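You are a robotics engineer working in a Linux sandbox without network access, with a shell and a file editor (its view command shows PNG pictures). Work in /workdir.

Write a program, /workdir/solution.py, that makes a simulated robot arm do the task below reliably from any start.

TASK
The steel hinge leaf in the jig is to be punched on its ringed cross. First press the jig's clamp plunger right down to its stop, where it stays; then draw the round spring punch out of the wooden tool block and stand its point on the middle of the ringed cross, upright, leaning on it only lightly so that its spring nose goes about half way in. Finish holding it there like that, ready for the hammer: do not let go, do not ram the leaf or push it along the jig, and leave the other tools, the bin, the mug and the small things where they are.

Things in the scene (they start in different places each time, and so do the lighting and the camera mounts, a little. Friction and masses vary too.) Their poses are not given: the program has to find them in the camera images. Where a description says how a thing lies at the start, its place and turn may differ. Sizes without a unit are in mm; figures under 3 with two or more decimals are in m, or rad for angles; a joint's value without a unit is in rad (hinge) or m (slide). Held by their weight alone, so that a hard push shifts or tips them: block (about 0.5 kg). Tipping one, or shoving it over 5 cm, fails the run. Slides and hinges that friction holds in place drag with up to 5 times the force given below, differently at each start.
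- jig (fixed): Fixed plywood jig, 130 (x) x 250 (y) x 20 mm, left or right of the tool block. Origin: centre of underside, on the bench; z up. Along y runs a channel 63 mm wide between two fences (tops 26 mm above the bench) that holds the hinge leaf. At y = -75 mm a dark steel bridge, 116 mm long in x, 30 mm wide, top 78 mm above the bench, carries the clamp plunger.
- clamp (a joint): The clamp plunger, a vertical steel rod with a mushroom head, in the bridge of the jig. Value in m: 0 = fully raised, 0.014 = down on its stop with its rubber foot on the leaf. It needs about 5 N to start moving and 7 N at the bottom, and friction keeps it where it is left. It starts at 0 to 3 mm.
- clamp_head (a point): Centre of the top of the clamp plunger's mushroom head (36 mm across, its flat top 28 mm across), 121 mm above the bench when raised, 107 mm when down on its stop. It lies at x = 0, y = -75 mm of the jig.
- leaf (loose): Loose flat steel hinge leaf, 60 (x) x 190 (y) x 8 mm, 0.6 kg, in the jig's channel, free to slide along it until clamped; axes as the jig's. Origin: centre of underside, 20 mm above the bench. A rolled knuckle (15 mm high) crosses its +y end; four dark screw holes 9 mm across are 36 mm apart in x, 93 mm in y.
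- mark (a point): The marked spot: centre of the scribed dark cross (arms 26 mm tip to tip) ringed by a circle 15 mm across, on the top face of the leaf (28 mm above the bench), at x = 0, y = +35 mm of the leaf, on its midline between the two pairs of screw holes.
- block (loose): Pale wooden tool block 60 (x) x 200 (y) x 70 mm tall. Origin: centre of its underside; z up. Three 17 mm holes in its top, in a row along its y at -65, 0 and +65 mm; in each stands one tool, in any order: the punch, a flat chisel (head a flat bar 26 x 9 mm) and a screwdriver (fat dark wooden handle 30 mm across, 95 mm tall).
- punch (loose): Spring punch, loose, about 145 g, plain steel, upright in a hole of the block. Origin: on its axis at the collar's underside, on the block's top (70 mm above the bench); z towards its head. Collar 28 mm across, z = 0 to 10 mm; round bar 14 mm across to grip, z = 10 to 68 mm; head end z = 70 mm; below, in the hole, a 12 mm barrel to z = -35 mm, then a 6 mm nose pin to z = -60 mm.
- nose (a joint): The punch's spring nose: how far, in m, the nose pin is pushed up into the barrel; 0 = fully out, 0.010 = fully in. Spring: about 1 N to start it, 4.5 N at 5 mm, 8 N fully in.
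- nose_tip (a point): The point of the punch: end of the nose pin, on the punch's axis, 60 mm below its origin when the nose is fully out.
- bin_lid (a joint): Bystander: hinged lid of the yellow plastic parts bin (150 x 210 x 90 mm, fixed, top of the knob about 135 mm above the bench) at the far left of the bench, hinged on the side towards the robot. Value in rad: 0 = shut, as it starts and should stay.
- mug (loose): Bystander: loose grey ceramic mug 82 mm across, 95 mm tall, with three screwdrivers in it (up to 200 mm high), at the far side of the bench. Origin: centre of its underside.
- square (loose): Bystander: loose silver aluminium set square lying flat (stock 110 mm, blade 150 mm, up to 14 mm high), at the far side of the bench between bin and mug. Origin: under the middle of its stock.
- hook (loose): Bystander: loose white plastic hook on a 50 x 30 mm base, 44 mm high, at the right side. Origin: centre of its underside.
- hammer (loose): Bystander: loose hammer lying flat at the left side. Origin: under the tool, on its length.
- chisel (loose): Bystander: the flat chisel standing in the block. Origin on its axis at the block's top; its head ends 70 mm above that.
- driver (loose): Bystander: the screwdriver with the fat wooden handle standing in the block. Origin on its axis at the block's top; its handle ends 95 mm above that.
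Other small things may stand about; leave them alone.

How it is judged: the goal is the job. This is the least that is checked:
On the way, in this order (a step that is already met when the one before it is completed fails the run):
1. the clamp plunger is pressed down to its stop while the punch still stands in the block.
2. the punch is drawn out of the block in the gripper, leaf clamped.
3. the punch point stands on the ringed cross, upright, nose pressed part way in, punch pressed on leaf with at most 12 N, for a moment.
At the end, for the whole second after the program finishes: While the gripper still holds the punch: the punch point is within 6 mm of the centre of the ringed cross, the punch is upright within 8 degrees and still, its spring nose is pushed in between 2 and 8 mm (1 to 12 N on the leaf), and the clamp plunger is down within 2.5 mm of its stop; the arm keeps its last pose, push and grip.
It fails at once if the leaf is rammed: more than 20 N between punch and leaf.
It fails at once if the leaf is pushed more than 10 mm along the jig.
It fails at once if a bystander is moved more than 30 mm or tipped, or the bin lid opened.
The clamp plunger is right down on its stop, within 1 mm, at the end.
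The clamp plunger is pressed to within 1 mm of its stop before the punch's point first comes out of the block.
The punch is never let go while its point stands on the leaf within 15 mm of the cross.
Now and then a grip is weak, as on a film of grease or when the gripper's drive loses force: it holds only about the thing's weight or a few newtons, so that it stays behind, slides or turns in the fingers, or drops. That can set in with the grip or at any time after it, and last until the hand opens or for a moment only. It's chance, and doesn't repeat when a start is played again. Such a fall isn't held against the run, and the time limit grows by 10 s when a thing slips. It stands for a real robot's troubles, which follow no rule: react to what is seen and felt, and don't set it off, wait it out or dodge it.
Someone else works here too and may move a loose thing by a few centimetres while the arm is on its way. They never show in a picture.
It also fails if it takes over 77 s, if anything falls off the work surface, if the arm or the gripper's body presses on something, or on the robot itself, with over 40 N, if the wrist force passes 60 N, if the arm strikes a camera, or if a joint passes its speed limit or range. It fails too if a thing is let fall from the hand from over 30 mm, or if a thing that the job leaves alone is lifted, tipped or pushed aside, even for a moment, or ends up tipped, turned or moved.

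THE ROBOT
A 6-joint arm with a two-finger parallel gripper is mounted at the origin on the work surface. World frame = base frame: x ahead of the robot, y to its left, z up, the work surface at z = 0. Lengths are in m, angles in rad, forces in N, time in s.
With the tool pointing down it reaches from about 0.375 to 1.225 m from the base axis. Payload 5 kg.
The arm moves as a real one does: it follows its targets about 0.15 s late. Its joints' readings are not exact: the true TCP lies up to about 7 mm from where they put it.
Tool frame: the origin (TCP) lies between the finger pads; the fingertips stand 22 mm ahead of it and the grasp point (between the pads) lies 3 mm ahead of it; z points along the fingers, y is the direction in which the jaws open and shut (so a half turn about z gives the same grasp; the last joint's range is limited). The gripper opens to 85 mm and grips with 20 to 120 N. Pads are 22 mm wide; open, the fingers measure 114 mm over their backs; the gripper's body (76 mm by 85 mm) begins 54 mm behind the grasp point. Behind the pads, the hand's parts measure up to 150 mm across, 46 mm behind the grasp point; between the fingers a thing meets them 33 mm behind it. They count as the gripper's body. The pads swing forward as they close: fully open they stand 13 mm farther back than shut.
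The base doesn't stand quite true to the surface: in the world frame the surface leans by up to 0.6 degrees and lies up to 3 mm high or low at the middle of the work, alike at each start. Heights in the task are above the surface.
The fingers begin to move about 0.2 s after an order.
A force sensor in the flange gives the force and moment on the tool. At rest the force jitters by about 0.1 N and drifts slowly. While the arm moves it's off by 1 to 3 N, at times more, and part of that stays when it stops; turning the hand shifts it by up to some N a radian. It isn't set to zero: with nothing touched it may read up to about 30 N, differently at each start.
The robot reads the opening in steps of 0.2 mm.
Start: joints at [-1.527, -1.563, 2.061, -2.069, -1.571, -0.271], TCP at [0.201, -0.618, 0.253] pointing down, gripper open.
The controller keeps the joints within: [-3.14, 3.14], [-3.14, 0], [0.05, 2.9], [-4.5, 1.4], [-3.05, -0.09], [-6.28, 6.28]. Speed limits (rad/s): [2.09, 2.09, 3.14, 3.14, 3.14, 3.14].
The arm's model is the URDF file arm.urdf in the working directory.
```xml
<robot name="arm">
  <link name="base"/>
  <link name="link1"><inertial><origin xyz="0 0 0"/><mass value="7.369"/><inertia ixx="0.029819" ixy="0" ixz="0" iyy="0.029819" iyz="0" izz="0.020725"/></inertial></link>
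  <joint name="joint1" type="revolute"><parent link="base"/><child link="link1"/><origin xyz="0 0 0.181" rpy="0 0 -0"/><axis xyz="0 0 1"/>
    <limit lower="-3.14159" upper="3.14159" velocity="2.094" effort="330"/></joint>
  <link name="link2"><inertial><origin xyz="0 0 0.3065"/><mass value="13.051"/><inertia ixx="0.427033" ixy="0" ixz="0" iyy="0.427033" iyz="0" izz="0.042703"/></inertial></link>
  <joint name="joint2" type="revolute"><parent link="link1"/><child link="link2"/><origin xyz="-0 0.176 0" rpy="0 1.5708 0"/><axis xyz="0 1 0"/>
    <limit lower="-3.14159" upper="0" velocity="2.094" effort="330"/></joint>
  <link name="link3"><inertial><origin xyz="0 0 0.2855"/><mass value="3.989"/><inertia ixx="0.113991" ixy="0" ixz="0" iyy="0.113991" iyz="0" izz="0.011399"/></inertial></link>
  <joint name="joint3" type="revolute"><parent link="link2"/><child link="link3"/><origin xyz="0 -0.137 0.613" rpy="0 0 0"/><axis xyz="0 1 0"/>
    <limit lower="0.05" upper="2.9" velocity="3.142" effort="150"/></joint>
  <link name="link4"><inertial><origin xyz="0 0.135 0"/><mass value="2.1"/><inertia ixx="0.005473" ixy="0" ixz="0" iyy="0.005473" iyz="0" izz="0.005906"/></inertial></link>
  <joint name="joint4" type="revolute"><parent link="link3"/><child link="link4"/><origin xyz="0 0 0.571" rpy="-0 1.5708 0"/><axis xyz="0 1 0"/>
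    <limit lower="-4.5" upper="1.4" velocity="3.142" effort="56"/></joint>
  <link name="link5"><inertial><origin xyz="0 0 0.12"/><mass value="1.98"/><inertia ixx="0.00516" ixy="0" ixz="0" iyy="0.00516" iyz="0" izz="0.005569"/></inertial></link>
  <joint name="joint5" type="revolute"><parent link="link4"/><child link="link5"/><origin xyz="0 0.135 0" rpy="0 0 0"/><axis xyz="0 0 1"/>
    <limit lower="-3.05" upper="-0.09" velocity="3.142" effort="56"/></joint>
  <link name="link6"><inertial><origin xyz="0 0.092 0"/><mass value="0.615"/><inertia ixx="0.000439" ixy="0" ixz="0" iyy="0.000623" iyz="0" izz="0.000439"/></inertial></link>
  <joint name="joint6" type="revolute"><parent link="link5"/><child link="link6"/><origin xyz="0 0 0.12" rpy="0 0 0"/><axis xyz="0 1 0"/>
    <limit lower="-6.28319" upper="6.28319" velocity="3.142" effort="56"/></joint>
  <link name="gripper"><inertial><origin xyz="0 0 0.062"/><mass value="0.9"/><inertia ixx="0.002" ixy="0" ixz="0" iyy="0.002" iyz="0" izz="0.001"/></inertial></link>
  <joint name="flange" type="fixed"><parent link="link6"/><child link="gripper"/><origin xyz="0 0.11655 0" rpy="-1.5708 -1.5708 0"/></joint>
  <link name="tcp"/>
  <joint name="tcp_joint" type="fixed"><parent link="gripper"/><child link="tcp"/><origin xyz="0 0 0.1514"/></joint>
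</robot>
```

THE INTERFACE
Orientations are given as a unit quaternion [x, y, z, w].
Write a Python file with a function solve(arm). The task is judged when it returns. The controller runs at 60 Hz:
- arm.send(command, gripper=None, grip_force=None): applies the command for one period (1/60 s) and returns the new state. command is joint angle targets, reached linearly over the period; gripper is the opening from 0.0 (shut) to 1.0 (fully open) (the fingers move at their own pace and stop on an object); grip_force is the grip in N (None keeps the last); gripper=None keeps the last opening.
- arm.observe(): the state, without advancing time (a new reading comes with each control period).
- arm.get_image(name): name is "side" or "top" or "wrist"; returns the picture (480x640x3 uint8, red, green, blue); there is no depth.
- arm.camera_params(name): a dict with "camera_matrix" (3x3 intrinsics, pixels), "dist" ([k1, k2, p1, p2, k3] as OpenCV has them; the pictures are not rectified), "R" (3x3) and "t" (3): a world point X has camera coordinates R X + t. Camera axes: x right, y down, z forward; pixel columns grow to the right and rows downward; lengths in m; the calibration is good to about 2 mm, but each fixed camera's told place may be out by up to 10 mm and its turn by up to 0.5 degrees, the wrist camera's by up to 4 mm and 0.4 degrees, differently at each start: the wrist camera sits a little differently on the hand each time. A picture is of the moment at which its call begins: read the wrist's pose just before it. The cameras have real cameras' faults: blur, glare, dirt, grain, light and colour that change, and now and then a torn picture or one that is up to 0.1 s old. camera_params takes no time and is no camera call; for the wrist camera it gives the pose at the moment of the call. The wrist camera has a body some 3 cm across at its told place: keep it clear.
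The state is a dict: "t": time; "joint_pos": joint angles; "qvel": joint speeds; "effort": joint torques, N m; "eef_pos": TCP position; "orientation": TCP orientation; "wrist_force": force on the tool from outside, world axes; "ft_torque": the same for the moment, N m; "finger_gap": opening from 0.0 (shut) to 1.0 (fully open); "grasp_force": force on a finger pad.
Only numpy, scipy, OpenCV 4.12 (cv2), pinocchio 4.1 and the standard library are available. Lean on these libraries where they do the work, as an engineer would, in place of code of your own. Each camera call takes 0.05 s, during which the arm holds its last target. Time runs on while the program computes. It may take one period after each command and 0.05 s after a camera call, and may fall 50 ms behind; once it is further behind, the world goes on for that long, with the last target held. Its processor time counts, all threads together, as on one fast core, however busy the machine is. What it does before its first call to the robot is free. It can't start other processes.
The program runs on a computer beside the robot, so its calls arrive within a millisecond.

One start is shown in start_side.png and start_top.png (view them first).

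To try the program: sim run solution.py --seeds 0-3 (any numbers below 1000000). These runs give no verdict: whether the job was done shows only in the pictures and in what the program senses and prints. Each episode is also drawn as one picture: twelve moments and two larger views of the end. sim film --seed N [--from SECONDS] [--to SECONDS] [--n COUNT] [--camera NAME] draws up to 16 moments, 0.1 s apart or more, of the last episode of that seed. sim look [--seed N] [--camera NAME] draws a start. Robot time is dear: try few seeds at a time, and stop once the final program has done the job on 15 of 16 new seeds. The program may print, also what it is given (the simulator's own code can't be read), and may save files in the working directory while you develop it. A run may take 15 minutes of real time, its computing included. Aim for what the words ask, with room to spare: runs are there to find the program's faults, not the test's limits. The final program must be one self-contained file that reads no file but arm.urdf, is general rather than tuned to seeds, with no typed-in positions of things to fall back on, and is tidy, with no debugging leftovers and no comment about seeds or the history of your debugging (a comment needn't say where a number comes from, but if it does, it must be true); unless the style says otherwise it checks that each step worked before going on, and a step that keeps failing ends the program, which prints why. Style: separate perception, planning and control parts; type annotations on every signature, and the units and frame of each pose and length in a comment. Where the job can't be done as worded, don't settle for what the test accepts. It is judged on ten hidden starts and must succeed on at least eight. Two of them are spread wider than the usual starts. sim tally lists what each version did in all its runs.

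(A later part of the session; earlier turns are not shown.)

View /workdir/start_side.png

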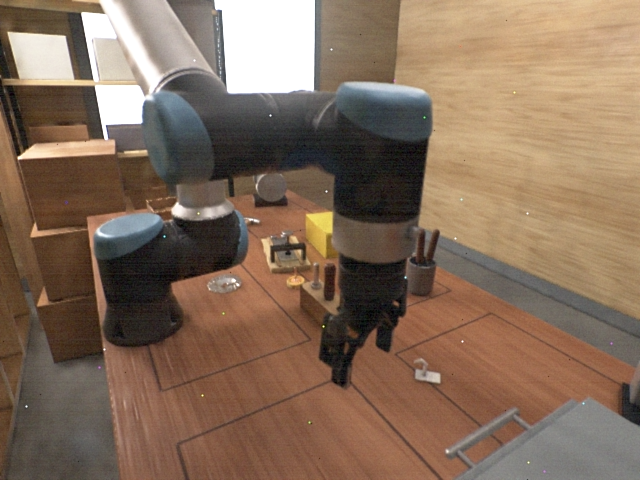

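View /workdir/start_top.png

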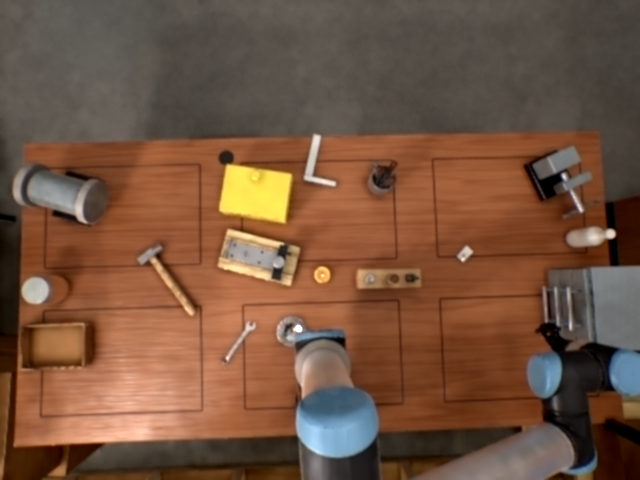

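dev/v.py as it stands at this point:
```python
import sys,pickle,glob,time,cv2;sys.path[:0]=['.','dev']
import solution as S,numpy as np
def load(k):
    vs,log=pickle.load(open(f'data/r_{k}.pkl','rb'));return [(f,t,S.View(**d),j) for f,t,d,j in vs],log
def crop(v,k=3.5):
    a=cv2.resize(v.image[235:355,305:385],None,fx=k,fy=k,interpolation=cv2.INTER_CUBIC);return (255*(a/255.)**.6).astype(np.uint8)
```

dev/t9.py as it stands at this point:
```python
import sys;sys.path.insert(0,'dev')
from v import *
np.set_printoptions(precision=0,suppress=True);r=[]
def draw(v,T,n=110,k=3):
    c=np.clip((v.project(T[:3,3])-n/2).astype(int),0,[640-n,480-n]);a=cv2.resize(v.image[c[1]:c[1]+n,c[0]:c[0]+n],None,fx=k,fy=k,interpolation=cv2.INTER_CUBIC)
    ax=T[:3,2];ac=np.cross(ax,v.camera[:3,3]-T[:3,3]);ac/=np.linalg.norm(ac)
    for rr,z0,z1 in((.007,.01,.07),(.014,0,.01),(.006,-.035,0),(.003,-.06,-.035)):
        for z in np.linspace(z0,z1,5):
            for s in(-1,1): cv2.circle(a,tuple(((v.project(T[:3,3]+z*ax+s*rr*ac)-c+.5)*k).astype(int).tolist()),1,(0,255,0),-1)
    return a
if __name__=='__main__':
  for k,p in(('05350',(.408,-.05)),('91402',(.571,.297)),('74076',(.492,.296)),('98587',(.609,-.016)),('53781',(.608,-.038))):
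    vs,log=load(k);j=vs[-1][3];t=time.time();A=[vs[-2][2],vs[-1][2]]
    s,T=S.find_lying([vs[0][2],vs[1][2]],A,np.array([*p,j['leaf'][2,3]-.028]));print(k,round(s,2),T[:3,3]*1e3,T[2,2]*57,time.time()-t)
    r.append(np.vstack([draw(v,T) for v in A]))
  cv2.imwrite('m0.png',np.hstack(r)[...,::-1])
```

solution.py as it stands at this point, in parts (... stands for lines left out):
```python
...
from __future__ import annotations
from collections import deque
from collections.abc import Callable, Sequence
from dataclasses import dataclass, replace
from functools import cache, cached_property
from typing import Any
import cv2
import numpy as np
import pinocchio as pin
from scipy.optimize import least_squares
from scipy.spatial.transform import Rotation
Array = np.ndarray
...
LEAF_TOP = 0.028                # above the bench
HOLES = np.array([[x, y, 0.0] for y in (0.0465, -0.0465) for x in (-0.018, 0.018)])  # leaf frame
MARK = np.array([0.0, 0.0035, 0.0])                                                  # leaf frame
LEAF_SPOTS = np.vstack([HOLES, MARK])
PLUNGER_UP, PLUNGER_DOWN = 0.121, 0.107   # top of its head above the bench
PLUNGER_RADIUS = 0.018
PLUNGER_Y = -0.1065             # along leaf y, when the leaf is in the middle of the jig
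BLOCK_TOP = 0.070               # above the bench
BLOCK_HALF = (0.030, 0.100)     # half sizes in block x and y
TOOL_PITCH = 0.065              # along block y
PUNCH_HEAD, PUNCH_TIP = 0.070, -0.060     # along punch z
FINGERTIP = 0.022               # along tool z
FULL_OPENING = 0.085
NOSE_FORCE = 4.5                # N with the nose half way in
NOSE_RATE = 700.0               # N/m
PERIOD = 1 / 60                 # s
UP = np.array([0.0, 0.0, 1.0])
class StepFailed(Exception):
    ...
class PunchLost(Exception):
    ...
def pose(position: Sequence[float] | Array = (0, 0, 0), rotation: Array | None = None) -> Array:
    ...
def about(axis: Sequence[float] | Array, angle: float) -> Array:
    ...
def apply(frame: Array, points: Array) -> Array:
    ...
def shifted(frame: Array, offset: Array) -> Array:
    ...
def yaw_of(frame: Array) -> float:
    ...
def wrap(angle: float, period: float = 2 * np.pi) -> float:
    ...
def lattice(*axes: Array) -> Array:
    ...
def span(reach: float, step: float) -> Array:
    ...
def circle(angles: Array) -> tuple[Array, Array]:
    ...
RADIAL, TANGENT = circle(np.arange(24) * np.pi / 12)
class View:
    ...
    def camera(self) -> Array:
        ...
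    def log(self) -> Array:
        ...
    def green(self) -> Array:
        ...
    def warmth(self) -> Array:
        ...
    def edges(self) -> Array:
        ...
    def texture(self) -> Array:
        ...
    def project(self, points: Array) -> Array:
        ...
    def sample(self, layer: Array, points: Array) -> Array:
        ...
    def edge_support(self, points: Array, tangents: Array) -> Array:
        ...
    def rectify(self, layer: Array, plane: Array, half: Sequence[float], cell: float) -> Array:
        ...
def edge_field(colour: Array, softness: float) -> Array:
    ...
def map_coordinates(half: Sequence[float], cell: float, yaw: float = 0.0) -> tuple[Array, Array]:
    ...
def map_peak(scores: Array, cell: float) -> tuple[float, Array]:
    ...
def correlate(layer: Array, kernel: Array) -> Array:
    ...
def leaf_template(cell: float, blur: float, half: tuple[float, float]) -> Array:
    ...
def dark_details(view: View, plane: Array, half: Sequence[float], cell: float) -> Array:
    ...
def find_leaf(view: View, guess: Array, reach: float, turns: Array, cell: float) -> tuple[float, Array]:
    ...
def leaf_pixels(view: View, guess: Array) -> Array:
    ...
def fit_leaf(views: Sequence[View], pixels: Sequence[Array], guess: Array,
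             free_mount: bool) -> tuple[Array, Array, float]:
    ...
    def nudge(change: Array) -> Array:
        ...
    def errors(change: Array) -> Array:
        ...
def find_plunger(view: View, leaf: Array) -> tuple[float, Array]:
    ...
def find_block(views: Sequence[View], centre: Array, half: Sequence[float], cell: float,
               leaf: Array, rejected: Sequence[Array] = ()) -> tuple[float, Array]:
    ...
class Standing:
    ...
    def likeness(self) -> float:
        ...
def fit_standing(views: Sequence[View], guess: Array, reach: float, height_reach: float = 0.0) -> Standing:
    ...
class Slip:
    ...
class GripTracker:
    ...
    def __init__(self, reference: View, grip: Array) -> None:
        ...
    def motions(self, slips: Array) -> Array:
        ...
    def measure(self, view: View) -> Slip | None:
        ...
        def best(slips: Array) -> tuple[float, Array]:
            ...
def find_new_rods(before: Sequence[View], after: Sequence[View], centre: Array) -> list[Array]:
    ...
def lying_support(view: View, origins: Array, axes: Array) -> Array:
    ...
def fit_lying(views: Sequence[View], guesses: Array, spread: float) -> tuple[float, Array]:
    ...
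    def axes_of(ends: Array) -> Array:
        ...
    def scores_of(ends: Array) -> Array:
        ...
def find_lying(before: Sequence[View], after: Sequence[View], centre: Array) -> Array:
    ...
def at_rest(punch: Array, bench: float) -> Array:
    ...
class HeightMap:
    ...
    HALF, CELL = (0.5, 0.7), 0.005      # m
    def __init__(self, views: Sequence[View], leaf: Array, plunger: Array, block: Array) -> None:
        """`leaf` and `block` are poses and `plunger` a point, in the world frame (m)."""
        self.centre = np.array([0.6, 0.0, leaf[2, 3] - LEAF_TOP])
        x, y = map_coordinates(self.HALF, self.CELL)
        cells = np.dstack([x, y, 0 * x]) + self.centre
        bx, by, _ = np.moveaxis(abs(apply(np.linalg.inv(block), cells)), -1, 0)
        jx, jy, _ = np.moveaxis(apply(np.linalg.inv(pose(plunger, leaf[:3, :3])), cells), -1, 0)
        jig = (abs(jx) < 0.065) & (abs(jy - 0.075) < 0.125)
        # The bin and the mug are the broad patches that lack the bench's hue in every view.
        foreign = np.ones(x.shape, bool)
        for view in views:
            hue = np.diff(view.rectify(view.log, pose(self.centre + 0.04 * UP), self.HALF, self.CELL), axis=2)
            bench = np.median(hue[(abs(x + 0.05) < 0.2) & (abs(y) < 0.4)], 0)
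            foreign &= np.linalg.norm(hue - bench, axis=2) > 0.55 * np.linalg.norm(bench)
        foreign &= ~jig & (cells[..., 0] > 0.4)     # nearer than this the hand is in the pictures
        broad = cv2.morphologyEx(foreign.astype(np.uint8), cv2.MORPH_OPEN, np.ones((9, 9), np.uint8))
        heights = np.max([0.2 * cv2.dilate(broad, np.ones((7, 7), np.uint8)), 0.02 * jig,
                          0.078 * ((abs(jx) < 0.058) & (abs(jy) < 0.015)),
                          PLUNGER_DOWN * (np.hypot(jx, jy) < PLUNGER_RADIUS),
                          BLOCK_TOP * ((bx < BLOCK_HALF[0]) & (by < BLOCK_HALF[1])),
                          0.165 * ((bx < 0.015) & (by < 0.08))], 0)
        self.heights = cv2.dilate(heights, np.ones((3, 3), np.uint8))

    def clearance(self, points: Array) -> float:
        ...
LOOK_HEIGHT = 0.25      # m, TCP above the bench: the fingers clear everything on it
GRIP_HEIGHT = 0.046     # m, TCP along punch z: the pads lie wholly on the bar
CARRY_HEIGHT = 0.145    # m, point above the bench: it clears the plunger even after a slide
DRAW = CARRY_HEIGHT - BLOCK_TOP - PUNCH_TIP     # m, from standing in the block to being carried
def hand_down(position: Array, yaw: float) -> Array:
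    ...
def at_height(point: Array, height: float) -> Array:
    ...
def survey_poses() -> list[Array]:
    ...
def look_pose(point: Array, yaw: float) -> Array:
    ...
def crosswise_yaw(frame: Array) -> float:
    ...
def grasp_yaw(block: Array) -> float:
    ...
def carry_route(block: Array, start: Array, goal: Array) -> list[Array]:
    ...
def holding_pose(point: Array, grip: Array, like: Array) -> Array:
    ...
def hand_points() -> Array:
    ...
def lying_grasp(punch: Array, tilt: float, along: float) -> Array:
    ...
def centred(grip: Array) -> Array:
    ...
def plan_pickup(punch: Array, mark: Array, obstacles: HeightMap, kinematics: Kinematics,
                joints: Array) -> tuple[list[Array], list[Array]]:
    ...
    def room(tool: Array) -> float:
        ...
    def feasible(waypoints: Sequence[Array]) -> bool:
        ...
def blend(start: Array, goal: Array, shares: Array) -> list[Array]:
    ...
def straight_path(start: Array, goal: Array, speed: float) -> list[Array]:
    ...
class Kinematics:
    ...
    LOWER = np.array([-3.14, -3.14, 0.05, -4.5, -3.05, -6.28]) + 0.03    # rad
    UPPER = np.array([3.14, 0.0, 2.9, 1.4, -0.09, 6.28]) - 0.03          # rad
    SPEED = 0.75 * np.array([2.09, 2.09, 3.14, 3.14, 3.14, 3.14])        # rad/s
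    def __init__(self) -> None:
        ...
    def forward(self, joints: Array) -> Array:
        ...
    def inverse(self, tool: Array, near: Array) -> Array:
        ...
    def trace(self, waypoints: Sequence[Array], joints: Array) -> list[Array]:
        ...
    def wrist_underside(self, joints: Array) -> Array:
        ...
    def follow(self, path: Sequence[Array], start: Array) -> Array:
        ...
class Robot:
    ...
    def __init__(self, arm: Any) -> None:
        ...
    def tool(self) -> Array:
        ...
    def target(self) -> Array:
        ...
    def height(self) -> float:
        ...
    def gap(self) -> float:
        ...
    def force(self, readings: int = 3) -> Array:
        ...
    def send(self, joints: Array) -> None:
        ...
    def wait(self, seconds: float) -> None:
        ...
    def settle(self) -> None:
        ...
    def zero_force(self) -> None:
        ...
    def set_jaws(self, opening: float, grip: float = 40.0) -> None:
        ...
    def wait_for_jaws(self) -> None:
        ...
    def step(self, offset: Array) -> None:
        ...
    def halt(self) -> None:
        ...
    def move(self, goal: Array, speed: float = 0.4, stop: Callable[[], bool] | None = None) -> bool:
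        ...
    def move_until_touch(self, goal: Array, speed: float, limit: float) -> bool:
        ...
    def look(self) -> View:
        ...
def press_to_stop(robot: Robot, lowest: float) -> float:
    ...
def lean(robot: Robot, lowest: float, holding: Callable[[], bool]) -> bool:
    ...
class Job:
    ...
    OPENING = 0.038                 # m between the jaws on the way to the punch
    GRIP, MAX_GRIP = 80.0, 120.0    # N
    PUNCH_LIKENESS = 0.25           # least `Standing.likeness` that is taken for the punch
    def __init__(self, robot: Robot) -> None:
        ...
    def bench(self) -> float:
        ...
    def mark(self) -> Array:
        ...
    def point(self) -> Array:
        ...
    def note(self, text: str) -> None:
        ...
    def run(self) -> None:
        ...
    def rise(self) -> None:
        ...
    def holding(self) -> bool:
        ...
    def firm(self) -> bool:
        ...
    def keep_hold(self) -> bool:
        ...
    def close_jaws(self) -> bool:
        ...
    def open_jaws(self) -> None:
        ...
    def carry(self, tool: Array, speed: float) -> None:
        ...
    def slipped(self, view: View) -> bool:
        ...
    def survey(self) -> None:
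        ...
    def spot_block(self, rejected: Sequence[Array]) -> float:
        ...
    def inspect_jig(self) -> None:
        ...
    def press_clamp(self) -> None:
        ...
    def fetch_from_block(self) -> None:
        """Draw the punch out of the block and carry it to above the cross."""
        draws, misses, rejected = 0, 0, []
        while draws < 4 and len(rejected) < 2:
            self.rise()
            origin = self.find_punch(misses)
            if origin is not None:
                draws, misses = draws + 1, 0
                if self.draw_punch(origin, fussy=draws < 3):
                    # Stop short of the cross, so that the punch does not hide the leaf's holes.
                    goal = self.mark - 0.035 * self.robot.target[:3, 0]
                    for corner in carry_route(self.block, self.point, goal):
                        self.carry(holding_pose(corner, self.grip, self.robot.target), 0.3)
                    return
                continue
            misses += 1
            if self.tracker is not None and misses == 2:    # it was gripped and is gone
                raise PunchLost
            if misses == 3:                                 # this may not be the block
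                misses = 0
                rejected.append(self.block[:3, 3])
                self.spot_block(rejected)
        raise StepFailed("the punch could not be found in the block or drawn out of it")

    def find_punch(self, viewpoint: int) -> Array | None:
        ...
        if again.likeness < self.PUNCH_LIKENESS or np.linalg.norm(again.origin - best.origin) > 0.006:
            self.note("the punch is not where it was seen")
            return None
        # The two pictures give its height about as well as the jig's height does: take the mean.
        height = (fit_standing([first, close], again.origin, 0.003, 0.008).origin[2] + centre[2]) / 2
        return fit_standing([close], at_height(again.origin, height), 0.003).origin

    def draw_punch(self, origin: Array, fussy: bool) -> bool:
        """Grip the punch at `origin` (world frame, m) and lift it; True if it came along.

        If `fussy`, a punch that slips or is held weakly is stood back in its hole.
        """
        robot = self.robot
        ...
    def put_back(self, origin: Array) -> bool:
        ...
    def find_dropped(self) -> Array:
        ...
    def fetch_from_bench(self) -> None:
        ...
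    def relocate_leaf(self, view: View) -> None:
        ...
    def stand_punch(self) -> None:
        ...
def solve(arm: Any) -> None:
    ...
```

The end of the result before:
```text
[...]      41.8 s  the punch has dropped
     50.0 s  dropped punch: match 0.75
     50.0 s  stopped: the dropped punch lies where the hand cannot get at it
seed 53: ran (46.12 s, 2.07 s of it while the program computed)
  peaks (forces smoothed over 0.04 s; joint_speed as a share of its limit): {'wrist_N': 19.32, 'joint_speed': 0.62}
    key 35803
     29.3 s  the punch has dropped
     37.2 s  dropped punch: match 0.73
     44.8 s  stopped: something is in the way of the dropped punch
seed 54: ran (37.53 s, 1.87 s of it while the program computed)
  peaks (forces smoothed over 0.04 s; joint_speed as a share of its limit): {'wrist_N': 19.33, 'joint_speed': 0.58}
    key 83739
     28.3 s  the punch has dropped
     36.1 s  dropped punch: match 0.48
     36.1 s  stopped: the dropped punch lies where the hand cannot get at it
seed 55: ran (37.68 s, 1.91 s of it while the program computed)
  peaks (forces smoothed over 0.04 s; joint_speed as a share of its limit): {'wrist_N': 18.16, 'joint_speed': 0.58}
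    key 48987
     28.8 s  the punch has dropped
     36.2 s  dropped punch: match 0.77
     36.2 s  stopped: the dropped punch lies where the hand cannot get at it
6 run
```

```bash
cd /workdir; python -c "
import sys;sys.path.insert(0,'dev')
from v import *
from t9 import draw
np.set_printoptions(precision=0,suppress=True)
r=[]
for k in('35887','35803','83739','48987'):
    vs,log=load(k);d=[x for x in vs if x[0]=='find_dropped'];j=d[-1][3];bench=j['leaf'][2,3]-.028
    B=[vs[0][2],vs[1][2]];B.sort(key=lambda v:abs(v.tool[1,3]-d[0][2].tool[1,3]))
    below=[s for s in log if s['t']<d[0][1]-1.6][-1]['eef_pos'].copy();below[2]=bench
    p=S.find_lying(B,[d[0][2],d[1][2]],below);_,p=S.fit_lying([d[2][2],d[3][2]],p[None],.003);p=S.at_rest(p,bench)
    H=S.HeightMap(B,j['leaf'],j['plunger'],j['block']);K=S.Kinematics()
    print(k,p[:3,3]*1e3,p[:3,2]*100,[(t,round(1e3*max(H.clearance(S.apply(S.lying_grasp(p,np.radians(t),a),S.hand_points())) for a in(.03,.04,.052)))) for t in(45,35,25,15,0)])
    h=cv2.cvtColor((H.heights*1200).astype(np.uint8),cv2.COLOR_GRAY2RGB);cv2.circle(h,tuple(((p[:2,3]-H.centre[:2]+H.HALF)/H.CELL).astype(int).tolist()),2,(255,0,0),-1)
    r.append(np.hstack([d[2][2].image[:320],d[3][2].image[:320],cv2.resize(h.transpose(1,0,2)[::-1,::-1].copy(),(448,320))]))
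cv2.imwrite('m0.png',np.vstack(r)[...,::-1])
cv2.imwrite('m1.png',np.hstack([cv2.resize(load(k)[0][-1][2].image[100:280,250:430],None,fx=3,fy=3,interpolation=cv2.INTER_CUBIC) for k in('16358','19207')])[...,::-1])
"
```

View /workdir/m0.png

View /workdir/m1.png

```text
35887 [519. 368.  20.] [ 28.  95. -12.] [(45, -163), (35, -154), (25, -148), (15, -144), (0, -140)]
35803 [276. 367.  19.] [ 52.  84. -12.] [(45, 10), (35, 10), (25, 12), (15, 13), (0, 13)]
83739 [559. 173.  47.] [ 53.  81. -27.] [(45, -106), (35, -69), (25, -38), (15, -21), (0, 14)]
48987 [673. 139.  20.] [ 63.  77. -12.] [(45, -172), (35, -166), (25, -162), (15, -158), (0, -124)]
```

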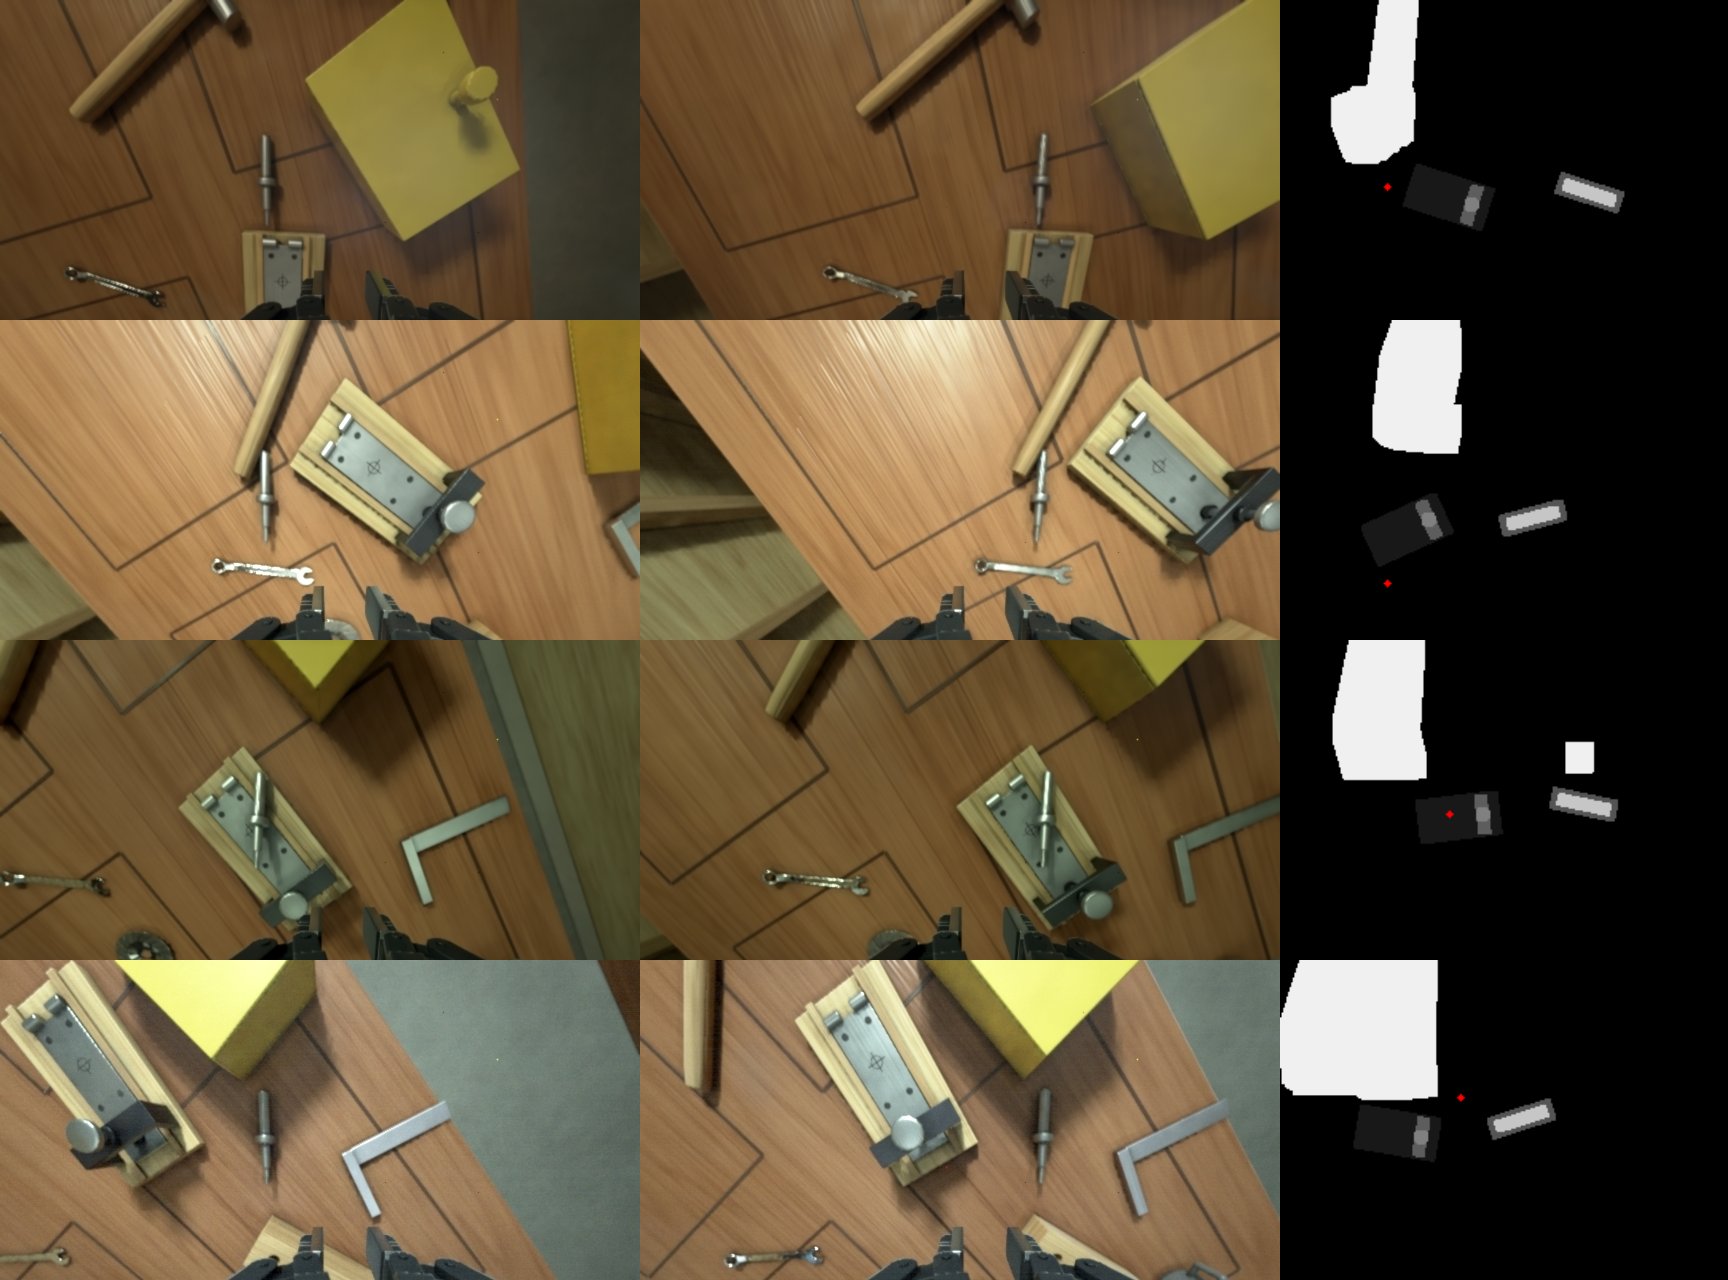

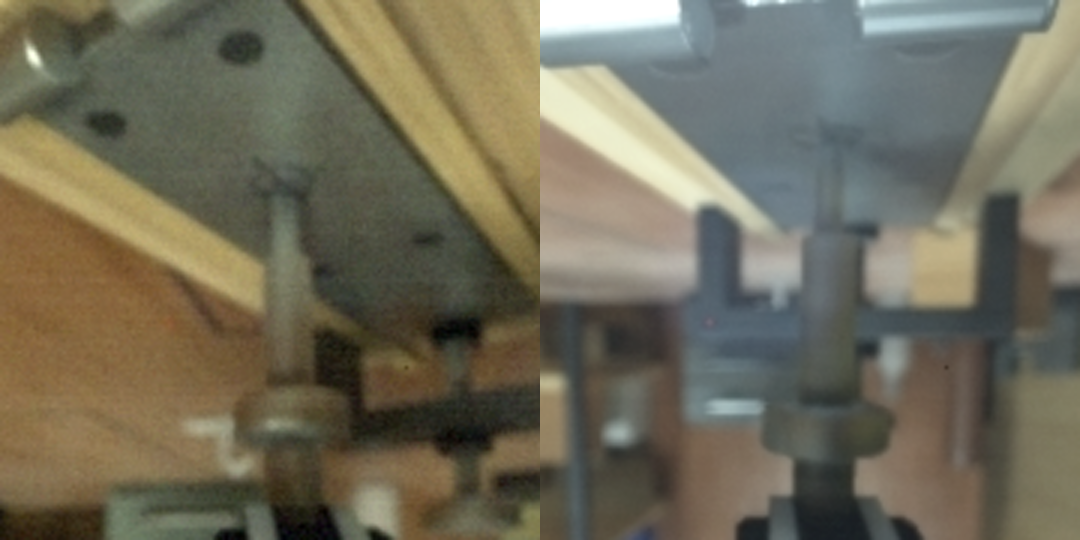

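```bash
cd /workdir; python - <<'E'
s=open('solution.py').read()
i=s.index("        # The bin and the mug are");j=s.index("                          0.078 * (")
s=s[:i]+'''        # The bin and the mug are broad patches that lack the bench's hue, in every view, both
        # at the level of their foot and of their top. Nearer than 0.4 m the hand is in the pictures.
        yellow = ~jig & (cells[..., 0] > 0.4)
        grey = yellow.copy()
        for view in views:
            for level in (0.01, 0.09):
                hue = np.diff(view.rectify(view.log, pose(self.centre + level * UP), self.HALF, self.CELL), axis=2)
                bench = np.median(hue[(abs(x + 0.05) < 0.2) & (abs(y) < 0.4)], 0)
                foreign = np.linalg.norm(hue - bench, axis=2) > 0.5 * np.linalg.norm(bench)
                yellow &= foreign & (hue[..., 1] < bench[1])
                if level < 0.05:    # the screwdrivers hide the mug's top
                    grey &= foreign & (hue[..., 1] > bench[1])
        parts_bin, mug = (cv2.morphologyEx(mask.astype(np.uint8), cv2.MORPH_OPEN, np.ones((8, 8), np.uint8))
                          for mask in (yellow, grey))
        heights = np.max([0.1 * parts_bin, 0.2 * cv2.dilate(mug, np.ones((7, 7), np.uint8)), 0.02 * jig,
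'''+s[j:]
s=s.replace('''        # The bin and the mug are broad patches that lack the bench's hue, in every view, both
        # at the level of their foot and of their top. Nearer than 0.4 m the hand is in the pictures.
        yellow = ~jig & (cells[..., 0] > 0.4)
        grey = yellow.copy()
        for view in views:
            for level in (0.01, 0.09):
                hue = np.diff(view.rectify(view.log, pose(self.centre + level * UP), self.HALF, self.CELL), axis=2)
                bench = np.median(hue[(abs(x + 0.05) < 0.2) & (abs(y) < 0.4)], 0)
                foreign = np.linalg.norm(hue - bench, axis=2) > 0.5 * np.linalg.norm(bench)
                yellow &= foreign & (hue[..., 1] < bench[1])
                if level < 0.05:    # the screwdrivers hide the mug's top
                    grey &= foreign & (hue[..., 1] > bench[1])
''','''        # The bin and the mug are the broad patches at bench level that are yellow or grey in every view.
        yellow = ~jig & (cells[..., 0] > 0.4)       # nearer than this the hand is in the pictures
        grey = yellow.copy()
        for view in views:
            hue = np.diff(view.rectify(view.log, pose(self.centre + 0.01 * UP), self.HALF, self.CELL), axis=2)
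            bench = np.median(hue[(abs(x + 0.05) < 0.2) & (abs(y) < 0.4)], 0)
            foreign = np.linalg.norm(hue - bench, axis=2) > 0.45 * np.linalg.norm(bench)
            yellow &= foreign & (hue[..., 1] < 0.7 * bench[1])
            grey &= foreign & (hue[..., 1] > 0.7 * bench[1])
''')
open('solution.py','w').write(s)
E
python -c "
import sys;sys.path.insert(0,'dev')
from v import *
np.set_printoptions(precision=0,suppress=True)
r=[]
for k in('35887','35803','83739','48987','16358','19207','65130','79937','67377','04836'):
    vs,log=load(k);d=[x for x in vs if x[0]=='find_dropped'];j=vs[-1][3];bench=j['leaf'][2,3]-.028
    B=[vs[0][2],vs[1][2]];H=S.HeightMap(B,j['leaf'],j['plunger'],j['block']);K=S.Kinematics()
    if d:
      B.sort(key=lambda v:abs(v.tool[1,3]-d[0][2].tool[1,3]))
      below=[s for s in log if s['t']<d[0][1]-1.6][-1]['eef_pos'].copy();below[2]=bench
      p=S.find_lying(B,[d[0][2],d[1][2]],below);_,p=S.fit_lying([d[2][2],d[3][2]],p[None],.003);p=S.at_rest(p,bench);t=time.time()
      try: a,b=S.plan_pickup(p,S.apply(j['leaf'],S.MARK),H,K,[s for s in log if s['t']<d[3][1]][-1]['q']);print(k,'tilt',np.degrees(np.arccos([-a[2][2,2],-b[2][2,2]])),time.time()-t)
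      except S.StepFailed as e: print(k,e,time.time()-t)
    o=vs[1][2].rectify(vs[1][2].image,S.pose(H.centre),H.HALF,H.CELL);o[...,2]=np.where(H.heights>0,100+H.heights*750,o[...,2]//2)
    r.append(cv2.resize(o.transpose(1,0,2)[::-1,::-1].copy(),(448,320)))
cv2.imwrite('m0.png',np.vstack([np.hstack(r[:4]),np.hstack(r[4:8]),np.hstack(r[8:]*2)])[...,::-1])
vs,log=load('35887');d=[x for x in vs if x[0]=='draw_punch'];cv2.imwrite('m1.png',np.hstack([crop(x[2],4) for x in d[:6]])[...,::-1]);print([round(s['grasp_force']) for s in log if 22<s['t']<25][::10])
"
```

View /workdir/m0.png

View /workdir/m1.png

```text
35887 tilt [35. 62.] 0.02783370018005371
35803 tilt [45. 52.] 0.034826040267944336
83739 tilt [45. 61.] 0.03325963020324707
48987 the dropped punch lies where the hand cannot get at it 0.003292083740234375
16358 tilt [35. 62.] 0.03423619270324707
19207 tilt [15. 82.] 0.042352914810180664
[0, 0, 0, 0, 0, 78, 78, 78, 78, 78, 78, 10, 117, 117, 117]
```

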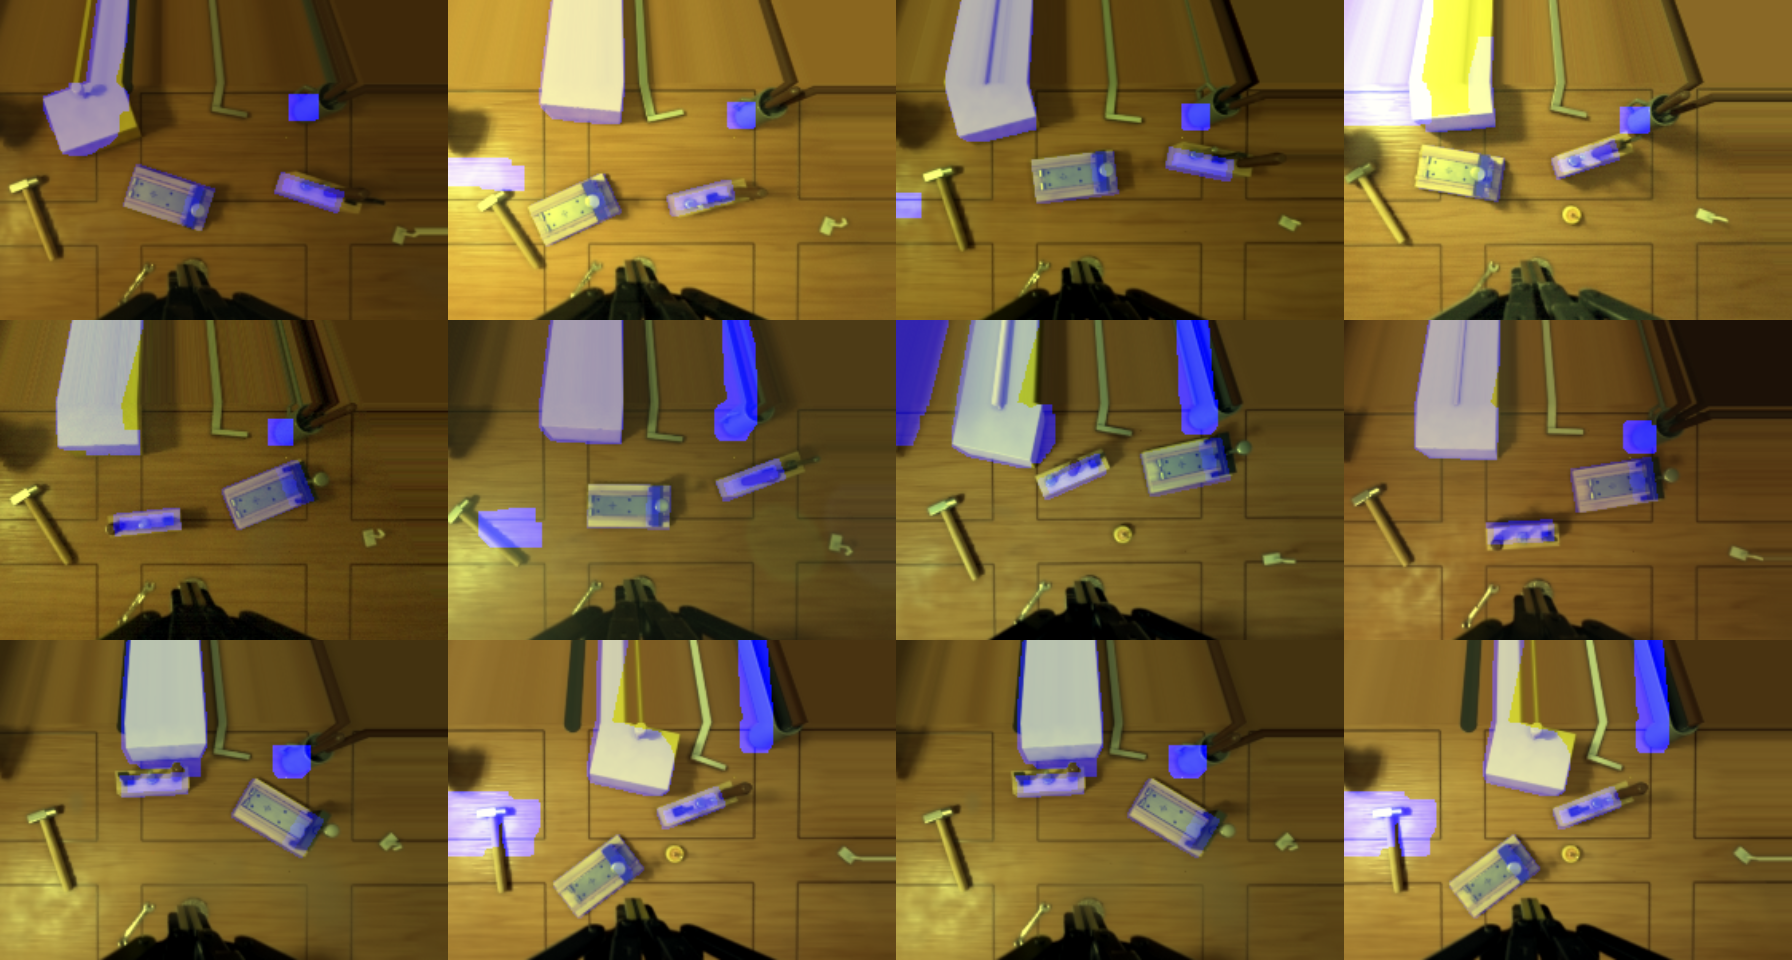

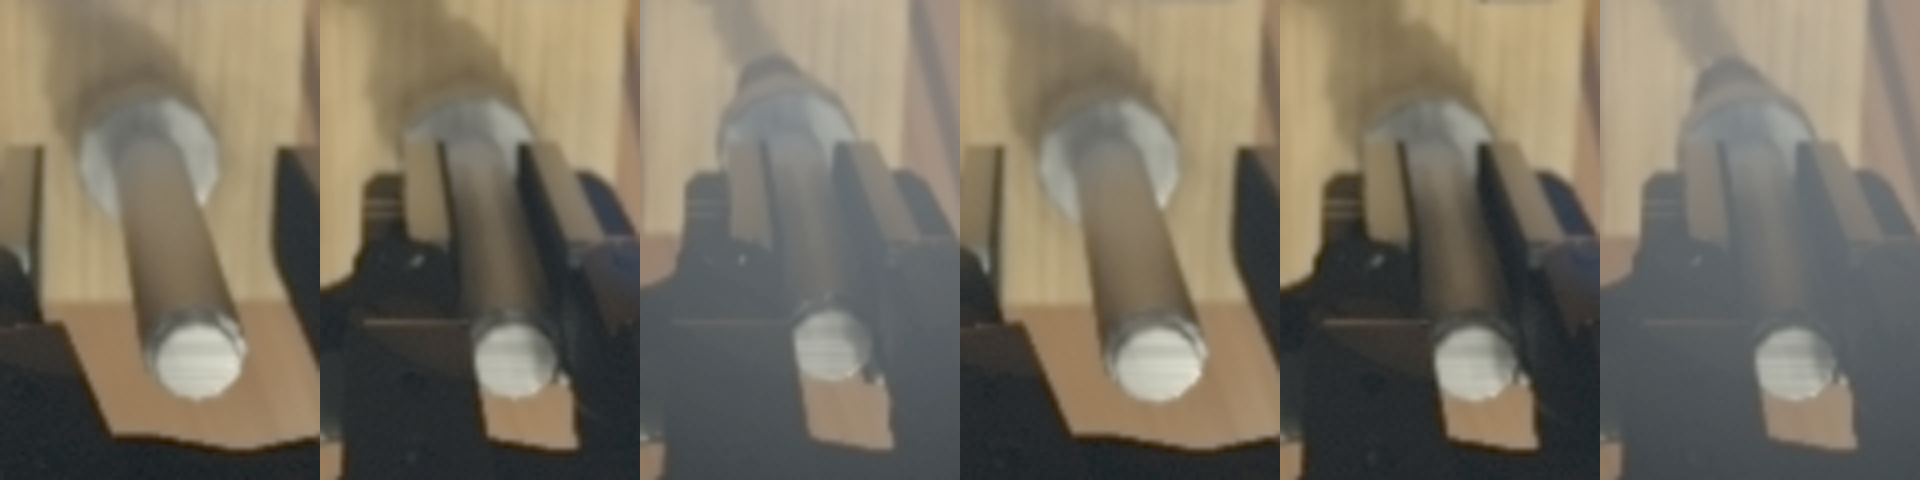

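```bash
cd /workdir; python - <<'E'
import ast,re
s=open('solution.py').read();t=ast.parse(s)
for n in ast.walk(t):
    if isinstance(n,ast.FunctionDef):
        if n.returns is None or any(a.annotation is None and a.arg!='self' for a in n.args.args): print('untyped',n.name)
for n in set(re.findall(r'(?:def|class) (\w+)|^([A-Z_]+) ?[=,]|import (\w+)',s,re.M)):
    w=''.join(n)
    if len(re.findall(r'\b'+w+r'\b',s))<2: print('unused',w)
print(max(map(len,s.splitlines())))
E
sim run solution.py --seeds 2000-2007 | grep -vE "printed|survey|jig:" | cut -c1-170
```

```text
unused annotations
unused numpy
unused pinocchio
118
seed 2000: ran (38.01 s, 1.36 s of it while the program computed)
  peaks (forces smoothed over 0.04 s; joint_speed as a share of its limit): {'wrist_N': 18.0, 'joint_speed': 0.58}
     15.3 s  clamp: travelled 13.2 mm, stopped by 14 N, +0.7 mm from the expected height
     17.6 s  block match 1.09, tools' likeness to the punch 0.19, -0.14, 0.48
     26.9 s  punch drawn
     29.7 s  cross: 0.6 mm from where it was seen
     36.7 s  leaning with 4.4 N, +3.2 mm past the expected touch
     36.7 s  done: the punch stands on the cross
seed 2001: ran (39.64 s, 1.29 s of it while the program computed)
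  peaks (forces smoothed over 0.04 s; joint_speed as a share of its limit): {'wrist_N': 16.92, 'joint_speed': 0.58}
     15.6 s  clamp: travelled 13.9 mm, stopped by 14 N, +1.9 mm from the expected height
     18.0 s  block match 1.10, tools' likeness to the punch 0.51, -0.06, 0.19
     27.3 s  punch drawn
     29.6 s  the grip has gone weak: squeezing harder
     31.0 s  the punch has slid 7 mm and turned -0 deg
     31.0 s  cross: 0.4 mm from where it was seen
     37.8 s  the punch has slid 6 mm and turned -0 deg
     38.3 s  leaning with 4.5 N, +8.0 mm past the expected touch
     38.3 s  done: the punch stands on the cross
seed 2002: ran (38.25 s, 1.17 s of it while the program computed)
  peaks (forces smoothed over 0.04 s; joint_speed as a share of its limit): {'wrist_N': 21.06, 'joint_speed': 0.58}
     14.8 s  clamp: travelled 11.8 mm, stopped by 16 N, +1.4 mm from the expected height
     17.0 s  block match 1.16, tools' likeness to the punch 0.51, 0.12, -0.16
     26.4 s  punch drawn
     29.7 s  cross: 0.1 mm from where it was seen
     37.0 s  leaning with 4.6 N, +7.9 mm past the expected touch
     37.0 s  done: the punch stands on the cross
seed 2003: ran (37.92 s, 1.4 s of it while the program computed)
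  peaks (forces smoothed over 0.04 s; joint_speed as a share of its limit): {'wrist_N': 16.0, 'joint_speed': 0.58}
     14.9 s  clamp: travelled 12.9 mm, stopped by 14 N, +4.6 mm from the expected height
     17.2 s  block match 1.07, tools' likeness to the punch -0.02, 0.56, 0.04
     26.6 s  punch drawn
     29.6 s  cross: 0.4 mm from where it was seen
     36.0 s  the punch has slid -0 mm and turned -3 deg
     36.6 s  leaning with 4.7 N, +5.1 mm past the expected touch
     36.6 s  done: the punch stands on the cross
seed 2004: ran (37.53 s, 1.25 s of it while the program computed)
  peaks (forces smoothed over 0.04 s; joint_speed as a share of its limit): {'wrist_N': 18.88, 'joint_speed': 0.58}
     14.8 s  clamp: travelled 11.6 mm, stopped by 15 N, +3.2 mm from the expected height
     17.2 s  block match 0.99, tools' likeness to the punch 0.25, 0.03, 0.45
     26.5 s  punch drawn
     29.4 s  cross: 0.4 mm from where it was seen
     36.2 s  leaning with 4.4 N, +2.8 mm past the expected touch
     36.2 s  done: the punch stands on the cross
seed 2005: ran (37.98 s, 1.27 s of it while the program computed)
  peaks (forces smoothed over 0.04 s; joint_speed as a share of its limit): {'wrist_N': 17.42, 'joint_speed': 0.64}
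     15.1 s  clamp: travelled 11.7 mm, stopped by 14 N, +3.0 mm from the expected height
     17.9 s  block match 1.20, tools' likeness to the punch 0.47, -0.25, -0.00
     27.3 s  punch drawn
     30.0 s  cross: 0.2 mm from where it was seen
     36.7 s  leaning with 4.3 N, +3.5 mm past the expected touch
     36.7 s  done: the punch stands on the cross
seed 2006: ran (38.66 s, 1.26 s of it while the program computed)
  peaks (forces smoothed over 0.04 s; joint_speed as a share of its limit): {'wrist_N': 17.41, 'joint_speed': 0.61}
     15.0 s  clamp: travelled 12.1 mm, stopped by 15 N, +2.1 mm from the expected height
     17.9 s  block match 1.04, tools' likeness to the punch -0.04, 0.57, 0.13
     27.3 s  punch drawn
     30.5 s  cross: 0.4 mm from where it was seen
     37.4 s  leaning with 4.4 N, +4.4 mm past the expected touch
     37.4 s  done: the punch stands on the cross
seed 2007: ran (38.45 s, 1.33 s of it while the program computed)
  peaks (forces smoothed over 0.04 s; joint_speed as a share of its limit): {'wrist_N': 20.73, 'joint_speed': 0.58}
     14.9 s  clamp: travelled 13.3 mm, stopped by 16 N, +2.3 mm from the expected height
     17.3 s  block match 1.07, tools' likeness to the punch -0.13, 0.01, 0.39
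     26.8 s  punch drawn
     29.7 s  cross: 0.2 mm from where it was seen
     37.1 s  leaning with 4.2 N, +5.6 mm past the expected touch
     37.1 s  done: the punch stands on the cross
seed 2000 drawn, picture: /workdir/pics/film_75_2000.png
seed 2001 drawn, picture: /workdir/pics/film_75_2001.png
seed 2002 drawn, picture: /workdir/pics/film_75_2002.png
seed 2003 drawn, picture: /workdir/pics/film_75_2003.png
seed 2004 drawn, picture: /workdir/pics/film_75_2004.png
seed 2005 drawn, picture: /workdir/pics/film_75_2005.png
seed 2006 drawn, picture: /workdir/pics/film_75_2006.png
seed 2007 drawn, picture: /workdir/pics/film_75_2007.png
8 run
```

```bash
cd /workdir; cat > dev/ends.py <<'E'
import cv2,numpy as np,sys,glob
r=[]
for s in sys.argv[1:]:
    import os
    im=cv2.imread(max(glob.glob(f'pics/film_*_{s}.png'),key=os.path.getmtime))
    a=cv2.resize(im[860:960,270:370],None,fx=3,fy=3,interpolation=cv2.INTER_CUBIC);b=cv2.resize(im[775:1025,740:1060],(384,300))
    a=np.hstack([a,b]);cv2.putText(a,s,(5,20),0,.7,(0,0,255),2);r.append(a)
cv2.imwrite('m0.png',np.vstack([np.hstack(r[i:i+2]) for i in range(0,len(r),2)]))
E
python dev/ends.py $(seq 2000 2007)
```

View /workdir/m0.png

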